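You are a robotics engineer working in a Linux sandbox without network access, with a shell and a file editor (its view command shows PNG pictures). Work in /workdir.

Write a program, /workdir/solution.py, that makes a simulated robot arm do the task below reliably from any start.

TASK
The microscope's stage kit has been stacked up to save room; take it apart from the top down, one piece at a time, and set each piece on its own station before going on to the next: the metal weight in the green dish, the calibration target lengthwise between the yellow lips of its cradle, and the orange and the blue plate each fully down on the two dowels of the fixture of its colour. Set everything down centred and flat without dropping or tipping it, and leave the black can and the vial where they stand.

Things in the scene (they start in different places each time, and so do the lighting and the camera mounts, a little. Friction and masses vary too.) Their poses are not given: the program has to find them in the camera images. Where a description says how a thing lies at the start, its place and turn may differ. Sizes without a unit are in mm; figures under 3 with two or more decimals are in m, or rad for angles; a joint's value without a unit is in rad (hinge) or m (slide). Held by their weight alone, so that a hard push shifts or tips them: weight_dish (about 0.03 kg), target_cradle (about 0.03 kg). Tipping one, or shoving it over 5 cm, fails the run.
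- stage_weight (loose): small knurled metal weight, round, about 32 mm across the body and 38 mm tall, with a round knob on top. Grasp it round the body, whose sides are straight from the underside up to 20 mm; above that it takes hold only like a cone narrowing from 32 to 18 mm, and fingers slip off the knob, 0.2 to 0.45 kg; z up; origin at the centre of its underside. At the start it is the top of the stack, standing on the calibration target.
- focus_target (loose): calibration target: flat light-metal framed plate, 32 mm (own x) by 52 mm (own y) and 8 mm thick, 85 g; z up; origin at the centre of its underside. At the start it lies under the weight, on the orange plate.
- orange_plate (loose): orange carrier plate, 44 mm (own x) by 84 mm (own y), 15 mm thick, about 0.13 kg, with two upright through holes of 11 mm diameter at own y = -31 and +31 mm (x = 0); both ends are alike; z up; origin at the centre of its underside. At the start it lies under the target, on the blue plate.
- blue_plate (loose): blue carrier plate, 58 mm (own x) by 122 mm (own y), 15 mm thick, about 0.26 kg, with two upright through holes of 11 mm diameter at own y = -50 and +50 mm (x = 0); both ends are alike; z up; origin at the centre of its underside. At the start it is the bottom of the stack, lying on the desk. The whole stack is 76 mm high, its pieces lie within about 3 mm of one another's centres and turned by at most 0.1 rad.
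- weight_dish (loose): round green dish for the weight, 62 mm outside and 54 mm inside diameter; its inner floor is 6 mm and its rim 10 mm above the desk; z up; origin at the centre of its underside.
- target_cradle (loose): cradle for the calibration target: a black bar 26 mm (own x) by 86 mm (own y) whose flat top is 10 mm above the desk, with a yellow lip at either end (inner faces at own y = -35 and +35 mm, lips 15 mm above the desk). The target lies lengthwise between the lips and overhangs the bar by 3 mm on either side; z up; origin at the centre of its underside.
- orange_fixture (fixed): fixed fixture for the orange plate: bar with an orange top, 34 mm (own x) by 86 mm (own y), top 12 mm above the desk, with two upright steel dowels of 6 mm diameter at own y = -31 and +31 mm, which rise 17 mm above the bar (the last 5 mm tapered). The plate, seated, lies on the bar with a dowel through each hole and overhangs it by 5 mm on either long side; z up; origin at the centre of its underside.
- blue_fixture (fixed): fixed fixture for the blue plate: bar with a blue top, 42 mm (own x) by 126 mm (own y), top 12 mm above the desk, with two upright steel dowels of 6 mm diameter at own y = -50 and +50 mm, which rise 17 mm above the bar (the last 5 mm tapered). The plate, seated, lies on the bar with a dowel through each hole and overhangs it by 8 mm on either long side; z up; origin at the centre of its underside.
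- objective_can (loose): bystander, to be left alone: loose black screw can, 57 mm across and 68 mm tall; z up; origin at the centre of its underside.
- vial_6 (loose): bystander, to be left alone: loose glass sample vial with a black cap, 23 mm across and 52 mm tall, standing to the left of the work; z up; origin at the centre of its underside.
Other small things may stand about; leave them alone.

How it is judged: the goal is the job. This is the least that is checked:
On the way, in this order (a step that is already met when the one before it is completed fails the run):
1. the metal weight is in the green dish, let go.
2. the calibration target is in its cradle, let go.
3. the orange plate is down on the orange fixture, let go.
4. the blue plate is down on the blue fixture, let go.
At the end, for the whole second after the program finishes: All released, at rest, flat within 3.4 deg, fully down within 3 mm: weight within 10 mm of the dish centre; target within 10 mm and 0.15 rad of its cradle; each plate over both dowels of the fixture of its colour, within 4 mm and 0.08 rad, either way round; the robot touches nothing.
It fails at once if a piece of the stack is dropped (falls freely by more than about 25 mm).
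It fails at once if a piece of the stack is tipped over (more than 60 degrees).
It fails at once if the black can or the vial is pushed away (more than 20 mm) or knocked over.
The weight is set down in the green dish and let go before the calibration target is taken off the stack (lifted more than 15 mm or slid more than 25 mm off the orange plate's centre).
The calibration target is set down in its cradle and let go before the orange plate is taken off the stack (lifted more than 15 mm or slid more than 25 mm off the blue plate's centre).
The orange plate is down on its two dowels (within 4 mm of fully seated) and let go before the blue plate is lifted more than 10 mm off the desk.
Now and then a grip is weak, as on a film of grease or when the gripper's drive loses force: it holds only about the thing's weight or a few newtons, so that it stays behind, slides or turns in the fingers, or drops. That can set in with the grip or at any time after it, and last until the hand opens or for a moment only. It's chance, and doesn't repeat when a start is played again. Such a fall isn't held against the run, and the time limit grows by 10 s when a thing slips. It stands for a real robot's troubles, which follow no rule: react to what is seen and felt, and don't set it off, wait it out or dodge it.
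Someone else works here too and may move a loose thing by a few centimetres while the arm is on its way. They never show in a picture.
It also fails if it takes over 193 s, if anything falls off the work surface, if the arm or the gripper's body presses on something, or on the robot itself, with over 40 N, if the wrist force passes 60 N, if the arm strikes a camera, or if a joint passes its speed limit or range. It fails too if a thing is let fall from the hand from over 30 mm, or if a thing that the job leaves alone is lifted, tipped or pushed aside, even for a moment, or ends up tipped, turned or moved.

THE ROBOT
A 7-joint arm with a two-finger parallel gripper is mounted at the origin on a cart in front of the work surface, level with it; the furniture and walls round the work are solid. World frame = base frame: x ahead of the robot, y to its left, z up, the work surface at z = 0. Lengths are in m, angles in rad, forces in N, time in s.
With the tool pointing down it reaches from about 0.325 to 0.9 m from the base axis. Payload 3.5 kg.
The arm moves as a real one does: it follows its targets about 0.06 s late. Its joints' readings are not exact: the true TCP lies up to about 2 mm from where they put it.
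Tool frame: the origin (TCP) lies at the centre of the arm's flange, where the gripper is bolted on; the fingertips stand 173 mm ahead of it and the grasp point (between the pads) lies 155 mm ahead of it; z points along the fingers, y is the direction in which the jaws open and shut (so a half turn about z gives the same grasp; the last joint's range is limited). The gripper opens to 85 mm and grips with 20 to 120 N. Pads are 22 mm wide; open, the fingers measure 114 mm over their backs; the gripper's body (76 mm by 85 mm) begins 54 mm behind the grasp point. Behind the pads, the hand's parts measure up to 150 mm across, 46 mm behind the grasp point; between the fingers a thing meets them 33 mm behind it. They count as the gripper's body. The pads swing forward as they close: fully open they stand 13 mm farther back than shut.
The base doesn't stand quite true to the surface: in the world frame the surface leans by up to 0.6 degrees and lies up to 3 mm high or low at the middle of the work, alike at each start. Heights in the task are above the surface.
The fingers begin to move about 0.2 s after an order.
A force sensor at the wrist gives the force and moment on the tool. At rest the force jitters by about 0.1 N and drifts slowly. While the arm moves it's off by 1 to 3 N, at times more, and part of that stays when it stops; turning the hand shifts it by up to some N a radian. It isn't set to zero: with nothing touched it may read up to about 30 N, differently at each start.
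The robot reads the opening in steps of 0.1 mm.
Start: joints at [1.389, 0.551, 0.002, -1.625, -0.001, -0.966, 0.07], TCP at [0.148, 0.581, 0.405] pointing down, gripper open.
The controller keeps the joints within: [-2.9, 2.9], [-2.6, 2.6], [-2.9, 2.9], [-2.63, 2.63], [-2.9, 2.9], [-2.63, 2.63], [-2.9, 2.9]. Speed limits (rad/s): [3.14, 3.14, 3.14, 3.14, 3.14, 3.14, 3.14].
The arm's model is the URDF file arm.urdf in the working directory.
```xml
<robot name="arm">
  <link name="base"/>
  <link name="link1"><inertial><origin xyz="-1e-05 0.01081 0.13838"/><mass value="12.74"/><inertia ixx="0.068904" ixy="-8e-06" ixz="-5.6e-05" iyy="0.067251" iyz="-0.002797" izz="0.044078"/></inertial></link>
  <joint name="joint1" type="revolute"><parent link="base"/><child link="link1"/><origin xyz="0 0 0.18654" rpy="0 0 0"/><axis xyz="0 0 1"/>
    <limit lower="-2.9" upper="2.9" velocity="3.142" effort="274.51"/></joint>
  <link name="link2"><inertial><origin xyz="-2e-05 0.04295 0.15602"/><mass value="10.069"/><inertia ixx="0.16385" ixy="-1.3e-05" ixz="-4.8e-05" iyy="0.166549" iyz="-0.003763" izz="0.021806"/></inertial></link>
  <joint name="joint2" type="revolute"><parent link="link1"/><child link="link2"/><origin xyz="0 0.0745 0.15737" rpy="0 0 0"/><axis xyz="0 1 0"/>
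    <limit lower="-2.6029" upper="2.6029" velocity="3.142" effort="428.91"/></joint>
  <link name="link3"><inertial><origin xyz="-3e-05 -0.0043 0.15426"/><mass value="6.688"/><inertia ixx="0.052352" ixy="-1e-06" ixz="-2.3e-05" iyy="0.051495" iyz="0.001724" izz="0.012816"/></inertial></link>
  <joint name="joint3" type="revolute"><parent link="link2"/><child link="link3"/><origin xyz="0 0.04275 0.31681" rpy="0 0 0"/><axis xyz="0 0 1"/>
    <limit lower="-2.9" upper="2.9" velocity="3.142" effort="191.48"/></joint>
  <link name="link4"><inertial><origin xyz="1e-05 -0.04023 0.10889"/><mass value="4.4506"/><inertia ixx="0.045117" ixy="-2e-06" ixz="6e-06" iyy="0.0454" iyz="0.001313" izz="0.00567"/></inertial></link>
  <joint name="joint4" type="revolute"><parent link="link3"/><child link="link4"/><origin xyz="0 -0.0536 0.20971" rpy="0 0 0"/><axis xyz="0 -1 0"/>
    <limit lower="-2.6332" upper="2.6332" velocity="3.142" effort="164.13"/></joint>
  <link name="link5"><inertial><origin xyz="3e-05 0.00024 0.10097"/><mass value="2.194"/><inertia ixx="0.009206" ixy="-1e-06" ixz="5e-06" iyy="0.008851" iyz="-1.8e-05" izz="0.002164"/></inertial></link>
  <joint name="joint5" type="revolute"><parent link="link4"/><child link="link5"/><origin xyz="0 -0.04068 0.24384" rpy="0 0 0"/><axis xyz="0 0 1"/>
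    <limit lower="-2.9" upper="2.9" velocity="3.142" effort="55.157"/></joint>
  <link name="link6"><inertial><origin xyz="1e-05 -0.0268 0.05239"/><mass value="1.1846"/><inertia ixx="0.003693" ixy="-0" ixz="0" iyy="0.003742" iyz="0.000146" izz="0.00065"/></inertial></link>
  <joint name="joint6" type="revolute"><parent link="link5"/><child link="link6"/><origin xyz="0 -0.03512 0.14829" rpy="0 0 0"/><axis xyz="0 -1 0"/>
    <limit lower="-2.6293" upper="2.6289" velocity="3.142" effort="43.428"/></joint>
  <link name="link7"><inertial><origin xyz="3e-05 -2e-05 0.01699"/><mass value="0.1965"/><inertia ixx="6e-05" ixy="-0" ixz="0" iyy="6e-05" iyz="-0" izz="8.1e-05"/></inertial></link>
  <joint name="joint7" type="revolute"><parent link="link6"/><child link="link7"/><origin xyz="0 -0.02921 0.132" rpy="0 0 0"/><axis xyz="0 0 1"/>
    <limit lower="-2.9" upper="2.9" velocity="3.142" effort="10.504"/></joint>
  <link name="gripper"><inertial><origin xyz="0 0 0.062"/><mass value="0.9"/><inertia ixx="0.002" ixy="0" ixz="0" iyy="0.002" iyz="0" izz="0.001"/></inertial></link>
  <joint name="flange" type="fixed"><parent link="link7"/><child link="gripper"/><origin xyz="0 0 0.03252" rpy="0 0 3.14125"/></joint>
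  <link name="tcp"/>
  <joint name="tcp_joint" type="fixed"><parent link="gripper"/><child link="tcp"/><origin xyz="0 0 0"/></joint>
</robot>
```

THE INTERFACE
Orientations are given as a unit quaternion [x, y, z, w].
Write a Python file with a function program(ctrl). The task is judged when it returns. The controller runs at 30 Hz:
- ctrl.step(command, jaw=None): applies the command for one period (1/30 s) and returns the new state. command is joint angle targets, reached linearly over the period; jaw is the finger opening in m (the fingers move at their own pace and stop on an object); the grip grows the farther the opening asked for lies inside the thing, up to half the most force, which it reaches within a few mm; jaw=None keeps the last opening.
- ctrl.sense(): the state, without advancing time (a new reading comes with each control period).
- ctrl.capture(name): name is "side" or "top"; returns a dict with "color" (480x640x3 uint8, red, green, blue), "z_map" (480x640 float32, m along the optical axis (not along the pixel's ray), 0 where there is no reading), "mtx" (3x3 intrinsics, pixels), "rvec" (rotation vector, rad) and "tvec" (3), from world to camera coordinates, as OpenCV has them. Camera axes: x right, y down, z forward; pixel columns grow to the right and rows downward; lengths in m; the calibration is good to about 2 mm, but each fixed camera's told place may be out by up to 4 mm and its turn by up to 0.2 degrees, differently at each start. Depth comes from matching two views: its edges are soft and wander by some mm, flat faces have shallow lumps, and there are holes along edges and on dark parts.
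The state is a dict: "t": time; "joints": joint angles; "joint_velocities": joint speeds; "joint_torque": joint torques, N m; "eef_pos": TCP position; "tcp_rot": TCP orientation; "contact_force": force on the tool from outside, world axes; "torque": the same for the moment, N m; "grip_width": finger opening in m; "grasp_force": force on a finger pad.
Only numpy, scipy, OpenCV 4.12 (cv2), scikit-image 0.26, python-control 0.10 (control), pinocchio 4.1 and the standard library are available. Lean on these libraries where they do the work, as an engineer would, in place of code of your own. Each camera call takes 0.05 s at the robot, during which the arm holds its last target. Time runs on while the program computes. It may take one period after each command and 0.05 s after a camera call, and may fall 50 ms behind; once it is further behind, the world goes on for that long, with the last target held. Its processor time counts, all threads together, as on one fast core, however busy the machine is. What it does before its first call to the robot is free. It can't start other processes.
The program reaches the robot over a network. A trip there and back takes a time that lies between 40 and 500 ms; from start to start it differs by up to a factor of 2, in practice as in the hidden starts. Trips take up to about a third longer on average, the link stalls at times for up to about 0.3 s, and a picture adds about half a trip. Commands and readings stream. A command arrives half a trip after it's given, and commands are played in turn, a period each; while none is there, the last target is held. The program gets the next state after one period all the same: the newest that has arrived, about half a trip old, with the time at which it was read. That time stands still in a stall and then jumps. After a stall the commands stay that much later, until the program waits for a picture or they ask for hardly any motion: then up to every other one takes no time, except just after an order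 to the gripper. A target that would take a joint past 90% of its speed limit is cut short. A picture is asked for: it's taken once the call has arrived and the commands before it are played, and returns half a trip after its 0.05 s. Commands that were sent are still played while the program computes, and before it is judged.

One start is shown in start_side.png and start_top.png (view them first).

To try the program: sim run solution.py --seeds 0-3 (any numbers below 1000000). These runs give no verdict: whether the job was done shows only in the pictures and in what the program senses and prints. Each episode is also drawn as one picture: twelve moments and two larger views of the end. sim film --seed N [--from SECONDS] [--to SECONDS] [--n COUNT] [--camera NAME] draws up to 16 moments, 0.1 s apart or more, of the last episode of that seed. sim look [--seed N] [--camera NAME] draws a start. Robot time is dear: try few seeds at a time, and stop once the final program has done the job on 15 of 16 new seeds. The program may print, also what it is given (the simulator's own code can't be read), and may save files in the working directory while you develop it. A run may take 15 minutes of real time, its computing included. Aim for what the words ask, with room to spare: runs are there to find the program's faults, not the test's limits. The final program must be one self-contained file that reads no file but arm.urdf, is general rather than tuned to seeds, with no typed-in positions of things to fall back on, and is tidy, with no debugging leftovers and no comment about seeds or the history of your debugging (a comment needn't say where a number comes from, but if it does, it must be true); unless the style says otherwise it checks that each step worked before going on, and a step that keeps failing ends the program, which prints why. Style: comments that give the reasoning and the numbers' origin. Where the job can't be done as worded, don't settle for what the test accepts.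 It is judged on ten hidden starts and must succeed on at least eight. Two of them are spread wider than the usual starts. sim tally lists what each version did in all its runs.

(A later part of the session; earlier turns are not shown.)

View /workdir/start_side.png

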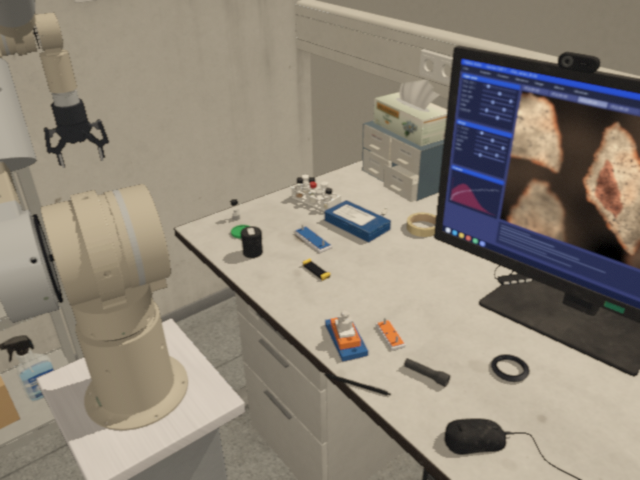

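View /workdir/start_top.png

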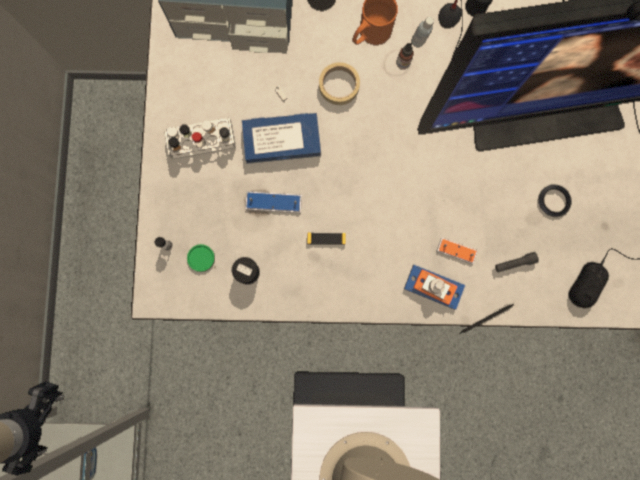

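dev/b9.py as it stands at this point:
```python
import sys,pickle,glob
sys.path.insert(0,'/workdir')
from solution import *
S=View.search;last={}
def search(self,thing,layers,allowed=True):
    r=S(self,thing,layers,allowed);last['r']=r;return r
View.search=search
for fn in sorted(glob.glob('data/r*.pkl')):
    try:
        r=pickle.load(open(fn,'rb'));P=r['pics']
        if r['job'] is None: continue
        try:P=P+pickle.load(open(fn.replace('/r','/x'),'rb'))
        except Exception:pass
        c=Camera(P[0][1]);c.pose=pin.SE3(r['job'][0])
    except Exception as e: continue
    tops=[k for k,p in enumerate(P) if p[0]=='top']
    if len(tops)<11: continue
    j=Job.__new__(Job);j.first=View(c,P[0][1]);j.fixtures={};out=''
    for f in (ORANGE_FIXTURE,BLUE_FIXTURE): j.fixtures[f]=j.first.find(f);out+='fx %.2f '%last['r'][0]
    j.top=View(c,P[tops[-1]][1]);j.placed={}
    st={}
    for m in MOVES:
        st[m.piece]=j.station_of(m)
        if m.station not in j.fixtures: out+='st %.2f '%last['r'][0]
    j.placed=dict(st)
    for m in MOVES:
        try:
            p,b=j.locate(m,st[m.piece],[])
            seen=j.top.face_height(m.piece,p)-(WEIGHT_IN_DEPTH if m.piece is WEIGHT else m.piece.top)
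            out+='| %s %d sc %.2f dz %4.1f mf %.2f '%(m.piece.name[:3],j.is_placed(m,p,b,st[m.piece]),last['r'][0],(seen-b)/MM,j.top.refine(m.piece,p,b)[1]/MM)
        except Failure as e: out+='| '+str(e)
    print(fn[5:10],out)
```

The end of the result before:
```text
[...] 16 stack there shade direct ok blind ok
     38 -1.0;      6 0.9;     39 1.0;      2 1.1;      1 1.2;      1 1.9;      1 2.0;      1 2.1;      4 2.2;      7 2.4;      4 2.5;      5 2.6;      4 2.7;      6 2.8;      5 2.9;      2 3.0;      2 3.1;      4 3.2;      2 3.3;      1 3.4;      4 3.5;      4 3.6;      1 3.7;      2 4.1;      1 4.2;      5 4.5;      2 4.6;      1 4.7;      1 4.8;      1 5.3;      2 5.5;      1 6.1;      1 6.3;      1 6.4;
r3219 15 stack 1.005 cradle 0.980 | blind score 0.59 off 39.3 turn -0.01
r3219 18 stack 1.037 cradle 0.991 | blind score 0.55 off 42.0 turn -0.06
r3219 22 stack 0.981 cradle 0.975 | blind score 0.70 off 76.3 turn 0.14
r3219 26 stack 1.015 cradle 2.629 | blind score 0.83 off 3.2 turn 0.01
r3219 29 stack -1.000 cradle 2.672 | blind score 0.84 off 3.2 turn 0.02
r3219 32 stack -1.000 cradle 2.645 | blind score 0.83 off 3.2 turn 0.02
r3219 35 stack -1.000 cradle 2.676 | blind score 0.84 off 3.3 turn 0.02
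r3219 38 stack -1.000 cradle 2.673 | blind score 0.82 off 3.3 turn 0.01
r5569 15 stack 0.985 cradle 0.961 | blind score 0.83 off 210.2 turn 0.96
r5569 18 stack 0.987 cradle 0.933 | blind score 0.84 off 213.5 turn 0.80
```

```bash
cd /workdir && python - <<'E'
s=open('dev/b9.py').read()
s=s.replace("j.fixtures={};out=''","j.fixtures={};out='';lit=View(c,P[0][1]);j.first.rgb*=.57")
s=s.replace("    j.top=View(c,P[tops[-1]][1]);j.placed={}","""    j.placed={};R=[]
    for v in (lit,j.first):
        j.top=v
        try:R.append(j.locate(MOVES[0],j.station_of(MOVES[0]),j.stack_under(MOVES[0])))
        except Failure as e:R.append((np.zeros(3),0))
    out='w0 %.1f %.3f '%(distance(R[0][0],R[1][0])/MM,R[1][1])+out
    j.top=View(c,P[tops[-1]][1]);j.top.rgb*=.57""")
open('dev/c2.py','w').write(s)
E
python dev/c2.py
python - <<'E'
import cv2,numpy as np,glob
R=[]
for s in range(100,200):
    im=cv2.imread(f'looks/{s}.png');g=cv2.medianBlur(im.max(-1),7)[170:320,170:480].astype(float)
    w=np.percentile(g,90);R.append((np.mean((g<.68*w)&(g>.45*w)),s))
R.sort(reverse=True);print([(round(a,2),s) for a,s in R[:12]])
T=[]
for a,s in R[:9]:
    im=cv2.imread(f'looks/{s}.png')[110:350,120:520].copy();cv2.putText(im,str(s),(5,25),0,.8,(0,0,255),2);T.append(im)
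cv2.imwrite('dev/o.png',np.vstack([np.hstack(T[i:i+3]) for i in (0,3,6)]))
E
```

View /workdir/dev/o.png

```text
r1411 w0 406.0 0.038 fx 0.97 fx 0.90 st 0.88 st 0.98 | wei 1 sc 0.90 dz -2.6 mf 0.27 | tar 1 sc 0.90 dz -1.3 mf 0.21 | ora 1 sc 0.93 dz -1.5 mf 0.16 | blu 1 sc 0.92 dz -1.1 mf 0.14 
r1644 w0 282.8 0.038 fx 0.97 fx 0.96 st 0.94 st 0.92 | wei 1 sc 0.96 dz  1.5 mf 0.26 | tar 1 sc 0.96 dz  2.2 mf 0.30 | ora 1 sc 0.91 dz  0.4 mf 0.10 | blu 1 sc 0.96 dz  0.6 mf 0.15 
r1876 w0 66.1 0.038 fx 0.96 fx 0.98 st 0.92 st 0.98 | wei 1 sc 0.90 dz -2.1 mf 0.16 | tar 1 sc 0.90 dz  0.5 mf 0.32 | ora 1 sc 0.93 dz  0.4 mf 0.14 | blu 1 sc 0.95 dz -0.2 mf 0.21 
r2209 w0 221.7 0.038 fx 0.96 fx 0.97 st 0.94 st 0.94 | wei 1 sc 0.92 dz -1.8 mf 0.18 | tar 1 sc 0.92 dz -0.7 mf 0.53 | ora 1 sc 0.91 dz -1.2 mf 0.14 | blu 1 sc 0.98 dz -0.7 mf 0.14 
r2647 w0 208.0 0.038 fx 0.94 fx 0.92 st 0.82 st 0.92 | wei 1 sc 0.87 dz -1.2 mf 0.15 | tar 1 sc 0.87 dz -0.6 mf 0.28 | ora 1 sc 0.98 dz  0.6 mf 0.23 | blu 1 sc 0.95 dz -0.6 mf 0.23 
r3219 w0 338.6 0.038 fx 0.95 fx 0.90 st 0.92 st 0.97 | wei 1 sc 0.90 dz -1.2 mf 0.13 | tar 1 sc 0.90 dz -0.3 mf 0.24 | ora 1 sc 0.96 dz  0.4 mf 0.13 | blu 1 sc 0.93 dz  1.2 mf 0.25 
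r3890 w0 444.7 0.038 fx 0.96 fx 0.96 st 0.92 st 0.99 | wei 1 sc 0.90 dz -0.8 mf 0.23 | tar 1 sc 0.90 dz  0.1 mf 0.41 | ora 1 sc 0.94 dz -1.8 mf 0.12 | blu 1 sc 0.96 dz  0.3 mf 0.17 
r5415 w0 69.1 0.038 fx 0.95 fx 0.96 st 0.93 st 1.00 | wei 1 sc 0.93 dz -0.8 mf 0.18 | tar 1 sc 0.93 dz -0.7 mf 0.45 | ora 1 sc 0.96 dz -1.3 mf 0.24 | blu 1 sc 0.96 dz  0.2 mf 0.28 
r5454 w0 440.0 0.038 fx 0.96 fx 0.93 st 0.83 st 0.97 | wei 1 sc 0.89 dz -1.5 mf 0.25 | tar 1 sc 0.89 dz  0.8 mf 0.27 | ora 1 sc 0.95 dz -1.2 mf 0.23 | blu 1 sc 0.97 dz -0.2 mf 0.24 
r5481 w0 264.6 0.038 fx 0.96 fx 0.92 st 0.94 st 0.98 | wei 1 sc 0.86 dz -2.3 mf 0.17 | tar 1 sc 0.86 dz  0.4 mf 0.37 | ora 1 sc 0.92 dz -1.1 mf 0.11 | blu 1 sc 0.88 dz  1.0 mf 0.27 
r5569 w0 219.9 0.038 fx 0.95 fx 0.87 st 0.94 st 0.95 | wei 1 sc 0.91 dz -0.6 mf 0.15 | tar 1 sc 0.91 dz  1.7 mf 0.31 | ora 1 sc 0.92 dz  0.9 mf 0.18 | blu 1 sc 0.90 dz  1.0 mf 0.36 
r6.pk w0 167.9 0.038 fx 0.94 fx 0.92 st 0.93 st 0.95 | wei 1 sc 0.92 dz  0.8 mf 0.11 | tar 1 sc 0.92 dz  0.0 mf 0.33 | ora 1 sc 0.90 dz -0.4 mf 0.19 | blu 1 sc 0.92 dz -0.9 mf 0.12 
r6437 w0 259.4 0.038 fx 0.94 fx 0.92 st 0.93 st 0.99 | wei 1 sc 0.93 dz -1.9 mf 0.13 | tar 1 sc 0.93 dz  0.3 mf 0.30 | ora 1 sc 0.94 dz  3.2 mf 0.16 | blu 1 sc 0.94 dz  0.4 mf 0.16 
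r7338 w0 118.8 0.038 fx 0.94 fx 0.91 st 0.77 st 0.95 | wei 1 sc 0.86 dz -2.9 mf 0.35 | tar 1 sc 0.86 dz -0.5 mf 0.14 | ora 1 sc 0.97 dz  0.6 mf 0.21 | blu 1 sc 0.93 dz  0.7 mf 0.19 
r7858 w0 333.2 0.038 fx 0.97 fx 0.90 st 0.86 st 0.96 | wei 1 sc 0.87 dz -0.7 mf 0.25 | tar 1 sc 0.87 dz  2.7 mf 0.42 | ora 1 sc 0.95 dz -2.0 mf 0.34 | blu 1 sc 0.87 dz  1.4 mf 0.16 
r8989 w0 386.8 0.038 fx 0.92 fx 0.97 st 0.88 st 0.90 | wei 1 sc 0.84 dz -5.5 mf 0.15 | tar 1 sc 0.84 dz  0.5 mf 0.32 | ora 1 sc 0.96 dz -0.2 mf 0.17 | blu 1 sc 0.98 dz  0.7 mf 0.25 
[(np.float64(0.43), 106), (np.float64(0.35), 151), (np.float64(0.29), 111), (np.float64(0.27), 184), (np.float64(0.19), 132), (np.float64(0.14), 187), (np.float64(0.11), 154), (np.float64(0.09), 110), (np.float64(0.09), 123), (np.float64(0.08), 164), (np.float64(0.08), 135), (np.float64(0.08), 163)]
```

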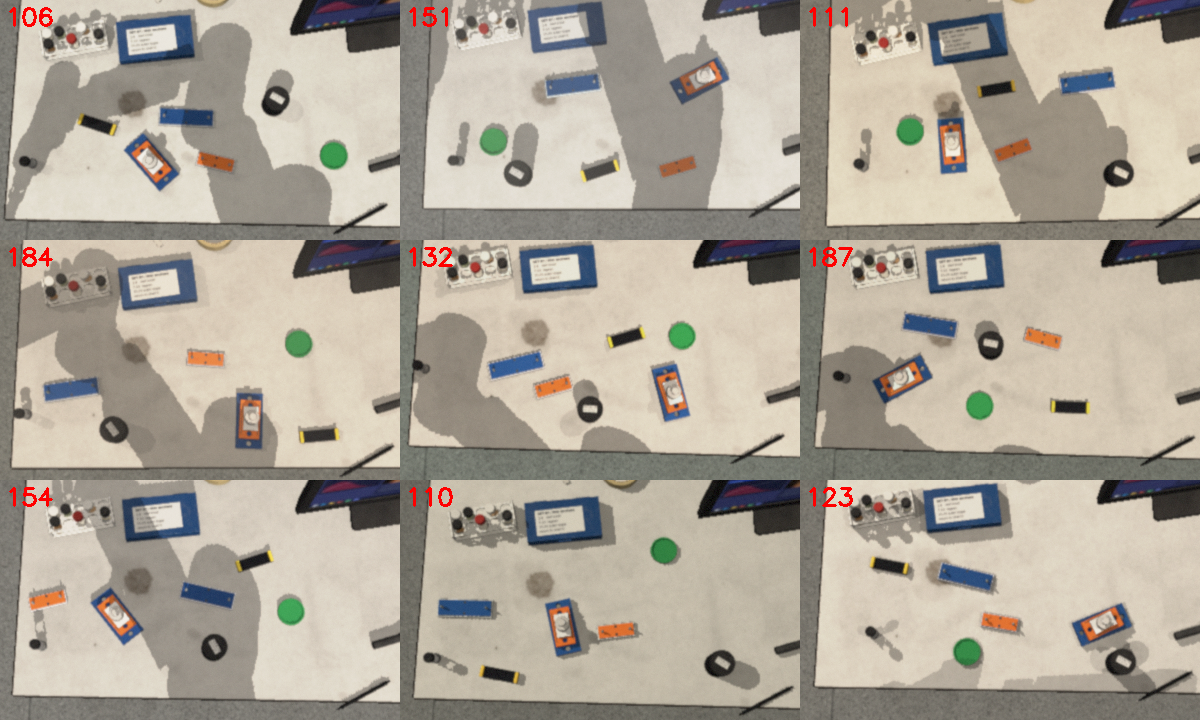

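```bash
cd /workdir && awk 'length>120{print FNR": "length}' solution.py; md5sum solution.py; for s in 184 111 106 154; do sim run solution.py --seeds $s; done
```

```text
e9e46869e86987e84c8f0124303747fa  solution.py
seed 184: ran (98.37 s, 7.08 s of it while the program computed)
  peaks (forces smoothed over 0.04 s; joint_speed as a share of its limit): {'wrist_N': 20.68, 'joint_speed': 0.65}
  printed:
      22.0 s  camera fitted to the hand within 0.3 mm
      40.6 s  the weight is in place, 0.8 mm off centre
      55.5 s  the target is in place, 0.5 mm off centre
      75.6 s  the orange plate is in place, 0.2 mm off centre
      95.9 s  the blue plate is in place, 0.3 mm off centre
      95.9 s  the weight is in place, 0.8 mm off centre
      95.9 s  the target is in place, 0.4 mm off centre
      95.9 s  the orange plate is in place, 0.2 mm off centre
      95.9 s  done
seed 184 drawn, picture: /workdir/pics/film_81_184.png
1 run
seed 111: ran (122.71 s, 8.18 s of it while the program computed)
  peaks (forces smoothed over 0.04 s; joint_speed as a share of its limit): {'wrist_N': 16.18, 'joint_speed': 0.65}
  printed:
      22.4 s  camera fitted to the hand within 0.3 mm
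      29.3 s  weight: the grip gave way
      40.8 s  weight: the grip gave way
      57.3 s  the dish has been moved by 1 mm
      67.0 s  the weight is in place, 0.2 mm off centre
      81.6 s  the target is in place, 0.5 mm off centre
     100.6 s  the orange plate is in place, 0.6 mm off centre
     120.3 s  the blue plate is in place, 0.6 mm off centre
     120.3 s  the weight is in place, 0.2 mm off centre
     120.3 s  the target is in place, 0.5 mm off centre
     120.3 s  the orange plate is in place, 0.6 mm off centre
     120.3 s  done
seed 111 drawn, picture: /workdir/pics/film_82_111.png
1 run
seed 106: ran (107.23 s, 8.43 s of it while the program computed)
  peaks (forces smoothed over 0.04 s; joint_speed as a share of its limit): {'wrist_N': 23.0, 'joint_speed': 0.68}
  printed:
      20.2 s  camera fitted to the hand within 0.2 mm
      38.3 s  the weight is in place, 1.3 mm off centre
      43.1 s  target: the grip gave way
      60.9 s  the target is in place, 0.6 mm off centre
      65.9 s  orange plate: the grip gave way
      89.0 s  the orange plate is in place, 0.4 mm off centre
     105.0 s  the blue plate is in place, 0.2 mm off centre
     105.0 s  the weight is in place, 1.2 mm off centre
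     105.0 s  the target is in place, 0.5 mm off centre
     105.0 s  the orange plate is in place, 0.4 mm off centre
     105.0 s  done
seed 106 drawn, picture: /workdir/pics/film_83_106.png
1 run
seed 154: ran (102.89 s, 7.97 s of it while the program computed)
  peaks (forces smoothed over 0.04 s; joint_speed as a share of its limit): {'wrist_N': 17.33, 'joint_speed': 0.65}
  printed:
      19.8 s  camera fitted to the hand within 0.2 mm
      39.6 s  the weight is in place, 0.6 mm off centre
      44.4 s  target: the grip gave way
      65.6 s  the target is in place, 1.9 mm off centre
      83.0 s  the orange plate is in place, 1.3 mm off centre
     100.6 s  the blue plate is in place, 0.3 mm off centre
     100.6 s  the weight is in place, 0.7 mm off centre
     100.6 s  the target is in place, 1.9 mm off centre
     100.6 s  the orange plate is in place, 1.3 mm off centre
     100.6 s  done
seed 154 drawn, picture: /workdir/pics/film_84_154.png
1 run
```

```bash
cd /workdir && sim run solution.py --seeds 5000-5003
```

```text
seed 5000: ran (114.27 s, 7.26 s of it while the program computed)
  peaks (forces smoothed over 0.04 s; joint_speed as a share of its limit): {'wrist_N': 20.86, 'joint_speed': 0.65}; upsets: ['weight_dish was moved 32 mm at 1.4 s']
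  printed:
      20.7 s  camera fitted to the hand within 0.3 mm
      41.5 s  the weight is in place, 0.5 mm off centre
      57.1 s  the target is in place, 0.7 mm off centre
      78.6 s  the orange plate is in place, 0.9 mm off centre
      83.7 s  blue plate: the grip gave way
     111.9 s  the blue plate is in place, 0.9 mm off centre
     111.9 s  the weight is in place, 0.5 mm off centre
     111.9 s  the target is in place, 0.7 mm off centre
     111.9 s  the orange plate is in place, 0.9 mm off centre
     111.9 s  done
seed 5001: ran (106.45 s, 7.6 s of it while the program computed)
  peaks (forces smoothed over 0.04 s; joint_speed as a share of its limit): {'wrist_N': 23.4, 'joint_speed': 0.64}
  printed:
      19.0 s  camera fitted to the hand within 0.4 mm
      36.4 s  the weight is in place, 0.3 mm off centre
      51.8 s  the target is in place, 0.7 mm off centre
      57.5 s  orange plate: the grip gave way
      86.3 s  the orange plate is in place, 0.6 mm off centre
     104.1 s  the blue plate is in place, 0.5 mm off centre
     104.1 s  the weight is in place, 0.3 mm off centre
     104.1 s  the target is in place, 0.6 mm off centre
     104.1 s  the orange plate is in place, 0.6 mm off centre
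     104.1 s  done
seed 5002: ran (93.76 s, 7.34 s of it while the program computed)
  peaks (forces smoothed over 0.04 s; joint_speed as a share of its limit): {'wrist_N': 26.37, 'joint_speed': 0.68}; upsets: ['weight_dish was moved 31 mm at 1.4 s']
  printed:
      21.2 s  camera fitted to the hand within 0.4 mm
      40.1 s  the weight is in place, 0.8 mm off centre
      54.2 s  the target is in place, 0.6 mm off centre
      72.6 s  the orange plate is in place, 0.5 mm off centre
      91.3 s  the blue plate is in place, 0.5 mm off centre
      91.3 s  the weight is in place, 0.8 mm off centre
      91.3 s  the target is in place, 0.6 mm off centre
      91.3 s  the orange plate is in place, 0.5 mm off centre
      91.3 s  done
seed 5003: ran (125.53 s, 9.29 s of it while the program computed)
  peaks (forces smoothed over 0.04 s; joint_speed as a share of its limit): {'wrist_N': 26.32, 'joint_speed': 0.64}; upsets: ['weight_dish was moved 25 mm at 3.3 s']
  printed:
      21.0 s  camera fitted to the hand within 0.3 mm
      39.0 s  the weight is in place, 1.1 mm off centre
      45.4 s  target: the grip gave way
      60.2 s  target: the grip gave way
      82.7 s  the target is in place, 0.7 mm off centre
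     104.0 s  the orange plate is in place, 1.7 mm off centre
     123.2 s  the blue plate is in place, 1.1 mm off centre
     123.2 s  the weight is in place, 1.1 mm off centre
     123.2 s  the target is in place, 0.7 mm off centre
     123.2 s  the orange plate is in place, 1.7 mm off centre
     123.2 s  done
seed 5000 drawn, picture: /workdir/pics/film_88_5000.png
seed 5001 drawn, picture: /workdir/pics/film_88_5001.png
seed 5002 drawn, picture: /workdir/pics/film_88_5002.png
seed 5003 drawn, picture: /workdir/pics/film_88_5003.png
4 run
```

```bash
cd /workdir && sim run solution.py --seeds 5004-5007
```

```text
seed 5004: ran (90.8 s, 7.0 s of it while the program computed)
  peaks (forces smoothed over 0.04 s; joint_speed as a share of its limit): {'wrist_N': 21.04, 'joint_speed': 0.7}
  printed:
      21.2 s  camera fitted to the hand within 0.1 mm
      38.5 s  the weight is in place, 0.9 mm off centre
      52.9 s  the target is in place, 1.0 mm off centre
      70.7 s  the orange plate is in place, 0.3 mm off centre
      88.4 s  the blue plate is in place, 0.8 mm off centre
      88.4 s  the weight is in place, 0.9 mm off centre
      88.4 s  the target is in place, 1.1 mm off centre
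      88.4 s  the orange plate is in place, 0.3 mm off centre
      88.4 s  done
seed 5005: ran (92.65 s, 7.07 s of it while the program computed)
  peaks (forces smoothed over 0.04 s; joint_speed as a share of its limit): {'wrist_N': 23.67, 'joint_speed': 0.65}
  printed:
      21.3 s  camera fitted to the hand within 0.3 mm
      38.6 s  the weight is in place, 1.2 mm off centre
      51.6 s  the target is in place, 1.3 mm off centre
      71.9 s  the orange plate is in place, 0.5 mm off centre
      90.3 s  the blue plate is in place, 0.4 mm off centre
      90.3 s  the weight is in place, 1.2 mm off centre
      90.3 s  the target is in place, 1.4 mm off centre
      90.3 s  the orange plate is in place, 0.5 mm off centre
      90.3 s  done
seed 5006: ran (92.02 s, 7.0 s of it while the program computed)
  peaks (forces smoothed over 0.04 s; joint_speed as a share of its limit): {'wrist_N': 19.13, 'joint_speed': 0.64}
  printed:
      21.1 s  camera fitted to the hand within 0.4 mm
      39.3 s  the weight is in place, 1.5 mm off centre
      53.3 s  the target is in place, 1.8 mm off centre
      72.3 s  the orange plate is in place, 0.9 mm off centre
      89.7 s  the blue plate is in place, 0.1 mm off centre
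      89.7 s  the weight is in place, 1.6 mm off centre
      89.7 s  the target is in place, 1.8 mm off centre
      89.7 s  the orange plate is in place, 0.9 mm off centre
      89.7 s  done
seed 5007: ran (87.06 s, 7.02 s of it while the program computed)
  peaks (forces smoothed over 0.04 s; joint_speed as a share of its limit): {'wrist_N': 20.68, 'joint_speed': 0.69}
  printed:
      18.9 s  camera fitted to the hand within 0.2 mm
      34.1 s  the weight is in place, 1.7 mm off centre
      48.4 s  the target is in place, 0.9 mm off centre
      66.9 s  the orange plate is in place, 0.9 mm off centre
      84.7 s  the blue plate is in place, 0.8 mm off centre
      84.7 s  the weight is in place, 1.7 mm off centre
      84.7 s  the target is in place, 1.2 mm off centre
      84.7 s  the orange plate is in place, 1.0 mm off centre
      84.7 s  done
seed 5004 drawn, picture: /workdir/pics/film_92_5004.png
seed 5005 drawn, picture: /workdir/pics/film_92_5005.png
seed 5006 drawn, picture: /workdir/pics/film_92_5006.png
seed 5007 drawn, picture: /workdir/pics/film_92_5007.png
4 run
```

```bash
cd /workdir && sim run solution.py --seeds 5008-5011
```

```text
seed 5008: ran (109.72 s, 7.67 s of it while the program computed)
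  peaks (forces smoothed over 0.04 s; joint_speed as a share of its limit): {'wrist_N': 21.95, 'joint_speed': 0.65}
  printed:
      21.6 s  camera fitted to the hand within 0.3 mm
      40.1 s  the weight is in place, 1.1 mm off centre
      53.7 s  the target is in place, 0.7 mm off centre
      59.1 s  orange plate: the grip gave way
      89.4 s  the orange plate is in place, 1.0 mm off centre
     107.3 s  the blue plate is in place, 0.1 mm off centre
     107.3 s  the weight is in place, 1.1 mm off centre
     107.3 s  the target is in place, 0.8 mm off centre
     107.3 s  the orange plate is in place, 1.1 mm off centre
     107.3 s  done
seed 5009: ran (108.9 s, 7.33 s of it while the program computed)
  peaks (forces smoothed over 0.04 s; joint_speed as a share of its limit): {'wrist_N': 23.11, 'joint_speed': 0.65}; upsets: ['weight_dish was moved 29 mm at 2.2 s']
  printed:
      22.3 s  camera fitted to the hand within 0.3 mm
      39.8 s  the weight is in place, 1.5 mm off centre
      55.5 s  the target is in place, 0.3 mm off centre
      75.9 s  the orange plate is in place, 0.6 mm off centre
      80.5 s  blue plate: the grip gave way
     106.6 s  the blue plate is in place, 0.1 mm off centre
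     106.6 s  the weight is in place, 1.6 mm off centre
     106.6 s  the target is in place, 0.3 mm off centre
     106.6 s  the orange plate is in place, 0.7 mm off centre
     106.6 s  done
seed 5010: ran (95.5 s, 7.03 s of it while the program computed)
  peaks (forces smoothed over 0.04 s; joint_speed as a share of its limit): {'wrist_N': 19.82, 'joint_speed': 0.65}; upsets: ['weight_dish was moved 34 mm at 1.4 s']
  printed:
      20.2 s  camera fitted to the hand within 0.4 mm
      40.7 s  the weight is in place, 0.5 mm off centre
      55.0 s  the target is in place, 1.0 mm off centre
      74.3 s  the orange plate is in place, 0.4 mm off centre
      93.2 s  the blue plate is in place, 0.6 mm off centre
      93.2 s  the weight is in place, 0.5 mm off centre
      93.2 s  the target is in place, 1.0 mm off centre
      93.2 s  the orange plate is in place, 0.3 mm off centre
      93.2 s  done
seed 5011: ran (112.28 s, 7.27 s of it while the program computed)
  peaks (forces smoothed over 0.04 s; joint_speed as a share of its limit): {'wrist_N': 22.97, 'joint_speed': 0.65}
  printed:
      20.8 s  camera fitted to the hand within 0.3 mm
      40.8 s  the weight is in place, 1.1 mm off centre
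      56.1 s  the target is in place, 0.5 mm off centre
      76.5 s  the orange plate is in place, 0.8 mm off centre
      81.6 s  blue plate: the grip gave way
     109.9 s  the blue plate is in place, 0.4 mm off centre
     109.9 s  the weight is in place, 1.0 mm off centre
     109.9 s  the target is in place, 0.4 mm off centre
     109.9 s  the orange plate is in place, 0.8 mm off centre
     109.9 s  done
seed 5008 drawn, picture: /workdir/pics/film_96_5008.png
seed 5009 drawn, picture: /workdir/pics/film_96_5009.png
seed 5010 drawn, picture: /workdir/pics/film_96_5010.png
seed 5011 drawn, picture: /workdir/pics/film_96_5011.png
4 run
```

```bash
cd /workdir && python - <<'E'
import cv2,glob,numpy as np
T=[]
for s in [184,111,106,154]+list(range(5000,5012)):
    im=cv2.imread(sorted(glob.glob(f'pics/film_*_{s}.png'))[-1])[800:1000,120:480]
    im=cv2.resize(im,None,fx=1.4,fy=1.4,interpolation=cv2.INTER_CUBIC);cv2.putText(im,str(s),(5,25),0,.8,(0,0,255),2);T.append(im)
T+=[T[0]*0]*2
cv2.imwrite('dev/end0.png',np.vstack([np.hstack(T[i:i+3]) for i in range(0,18,3)]))
E
sim tally | tail -3; md5sum solution.py; sed -n 525,572p solution.py
```

View /workdir/dev/end0.png

```text
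version 20, dev/cur.py: 1 runs, on seeds 3000; peak wrist force 22 N, highest fall 0 mm, largest shift of a thing to be left alone 0 mm
version 21, solution.py: 17 runs, on seeds 3000,4000-4015; peak wrist force 31 N, highest fall 0 mm, largest shift of a thing to be left alone 0 mm
version 22, solution.py as it stands: 16 runs, on seeds 106,111,154,184,5000-5011; peak wrist force 26 N, highest fall 0 mm, largest shift of a thing to be left alone 0 mm
e9e46869e86987e84c8f0124303747fa  solution.py
        return self.refine(thing, pose, base, cover)[0]

    def find_metal(self, thing, first, stack, avoid):
        """Rough pose of the weight or the target.  They are the desk's colour, so they
        are told by being colourless, raised, and either on the `stack` (a mask) or new
        since the `first` picture.  The mask `avoid` is not searched."""
        relief = np.nan_to_num(self.relief).clip(0, 0.1)[COARSE.index(FINE.xy)]
        relief = ndimage.gaussian_filter(relief, 1.5).astype(np.float32)
        # Redrawn at each cell's own height, so that colours and heights line up.
        points = np.dstack([FINE.xy, spread(relief, 4 * COARSE.cell)])
        rgb, before = self.camera.sample(self.rgb, points), self.camera.sample(first.rgb, points)
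        new = ramp(np.abs(rgb - before).max(axis=-1), 0.02, 0.06)
        if not thing.round:
            # The target's shadow is new and colourless too, but it is darker than what was there.
            new *= ramp(rgb[..., 2] / (before[..., 2] + 1e-3), 0.75, 0.95)
        brightness = rgb.max(axis=-1)
        plain = (1 - ramp(np.ptp(rgb, axis=-1) / (brightness + 0.1), 0.2, 0.35)) * ramp(brightness, 0.35, 0.5)
        metal = (plain * np.maximum(new, stack) * ramp(relief, 1.5 * MM, 5 * MM) * ~avoid).astype(np.float32)
        if thing.round:
            # The weight stands some 25 mm over whatever is around it.
            layers = [(relief, lambda p: inside(thing, p, -3 * MM), 1 / (25 * MM)),
                      (relief, rim(thing, 4 * MM, 10 * MM), -1 / (25 * MM))]
            score, pose = self.search(thing, layers, cv2.blur(metal, (11, 11)) > 0.4)
        else:
            layers = [(metal, lambda p: inside(thing, p), 1.0), (metal, rim(thing, 1 * MM, 7 * MM), -0.6)]
            score, pose = self.search(thing, layers)
        if score < 0.3:
            raise Failure(f"the {thing.name} cannot be seen")
        return pose

    def target_on(self, support, base):
        """The target's pose if it lies squarely on the orange plate or the cradle at the
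        pose `support`, else None: neither paint nor black may show within its outline."""
        pose = self.refine(TARGET, support, base)[0]
        # Both supports are dark in blue light.  They are compared with the target just
        # beyond its ends, since the parked arm's shadow can take 40 % off everything.
        along, across = np.moveaxis(np.abs((FINE.xy - pose[:2]) @ rot2(pose[2])), -1, 0)
        dark = np.percentile(self.plan(base)[(np.abs(along - 31 * MM) < 3 * MM) & (across < 10 * MM), 2], 30)
        within = self.plan(base + TARGET.top)[FINE.footprint(TARGET, pose, -2 * MM), 2]
        return pose if distance(pose, support) < 7 * MM and np.mean(within > 1.6 * dark) > 0.9 else None

    def face_height(self, thing, pose):
        """Height of a thing's top by the depth picture, good to about 3 mm."""
        return np.nanmedian(self.relief[COARSE.footprint(thing, pose, -7 * MM)])

    def region(self, xy, half, height):
        """Mask of the pixels that a square box standing on the desk covers."""
        corners = np.array([[xy[0] + dx, xy[1] + dy, z]
```

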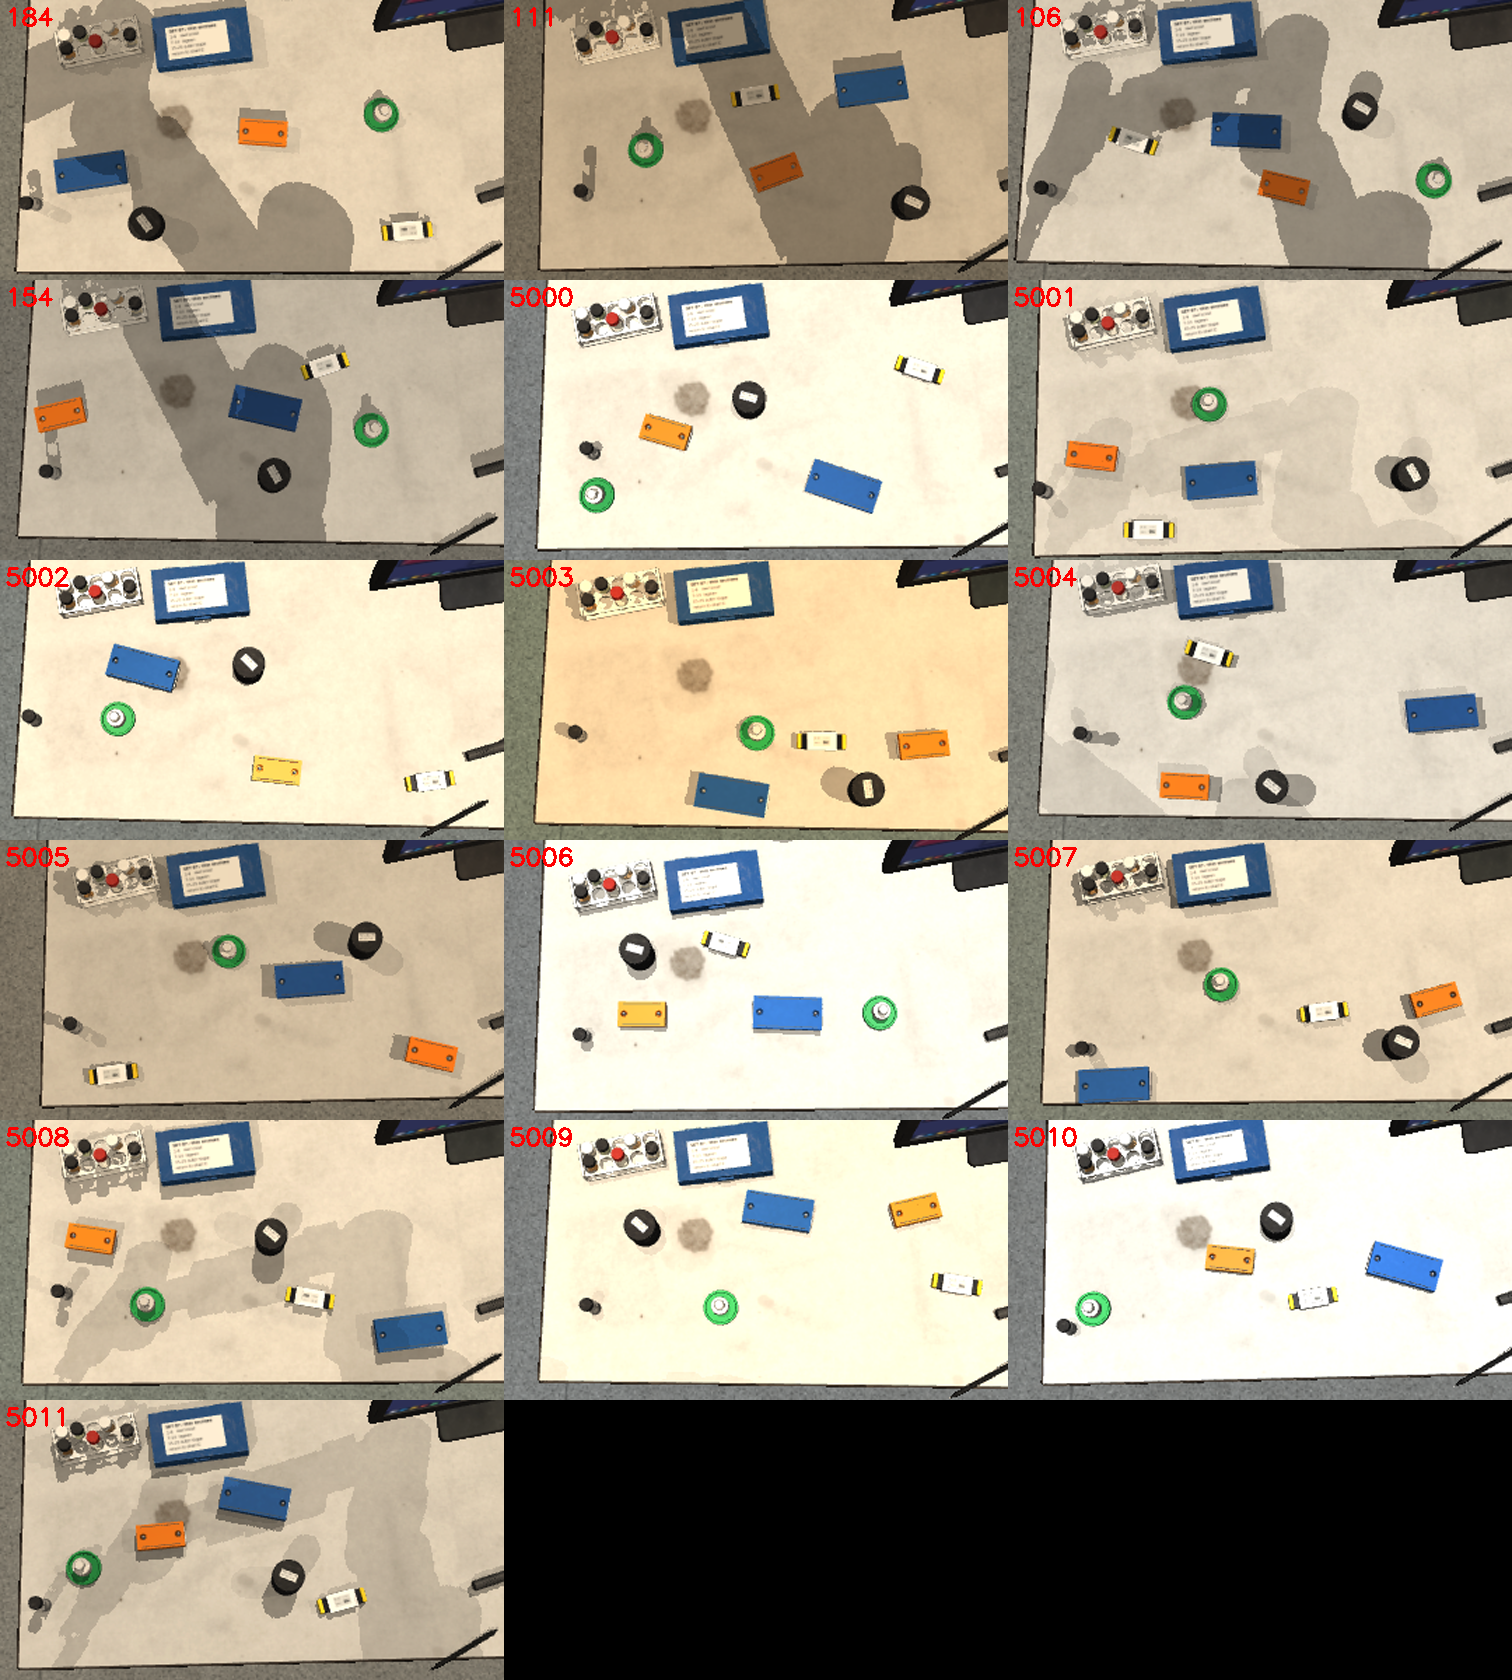

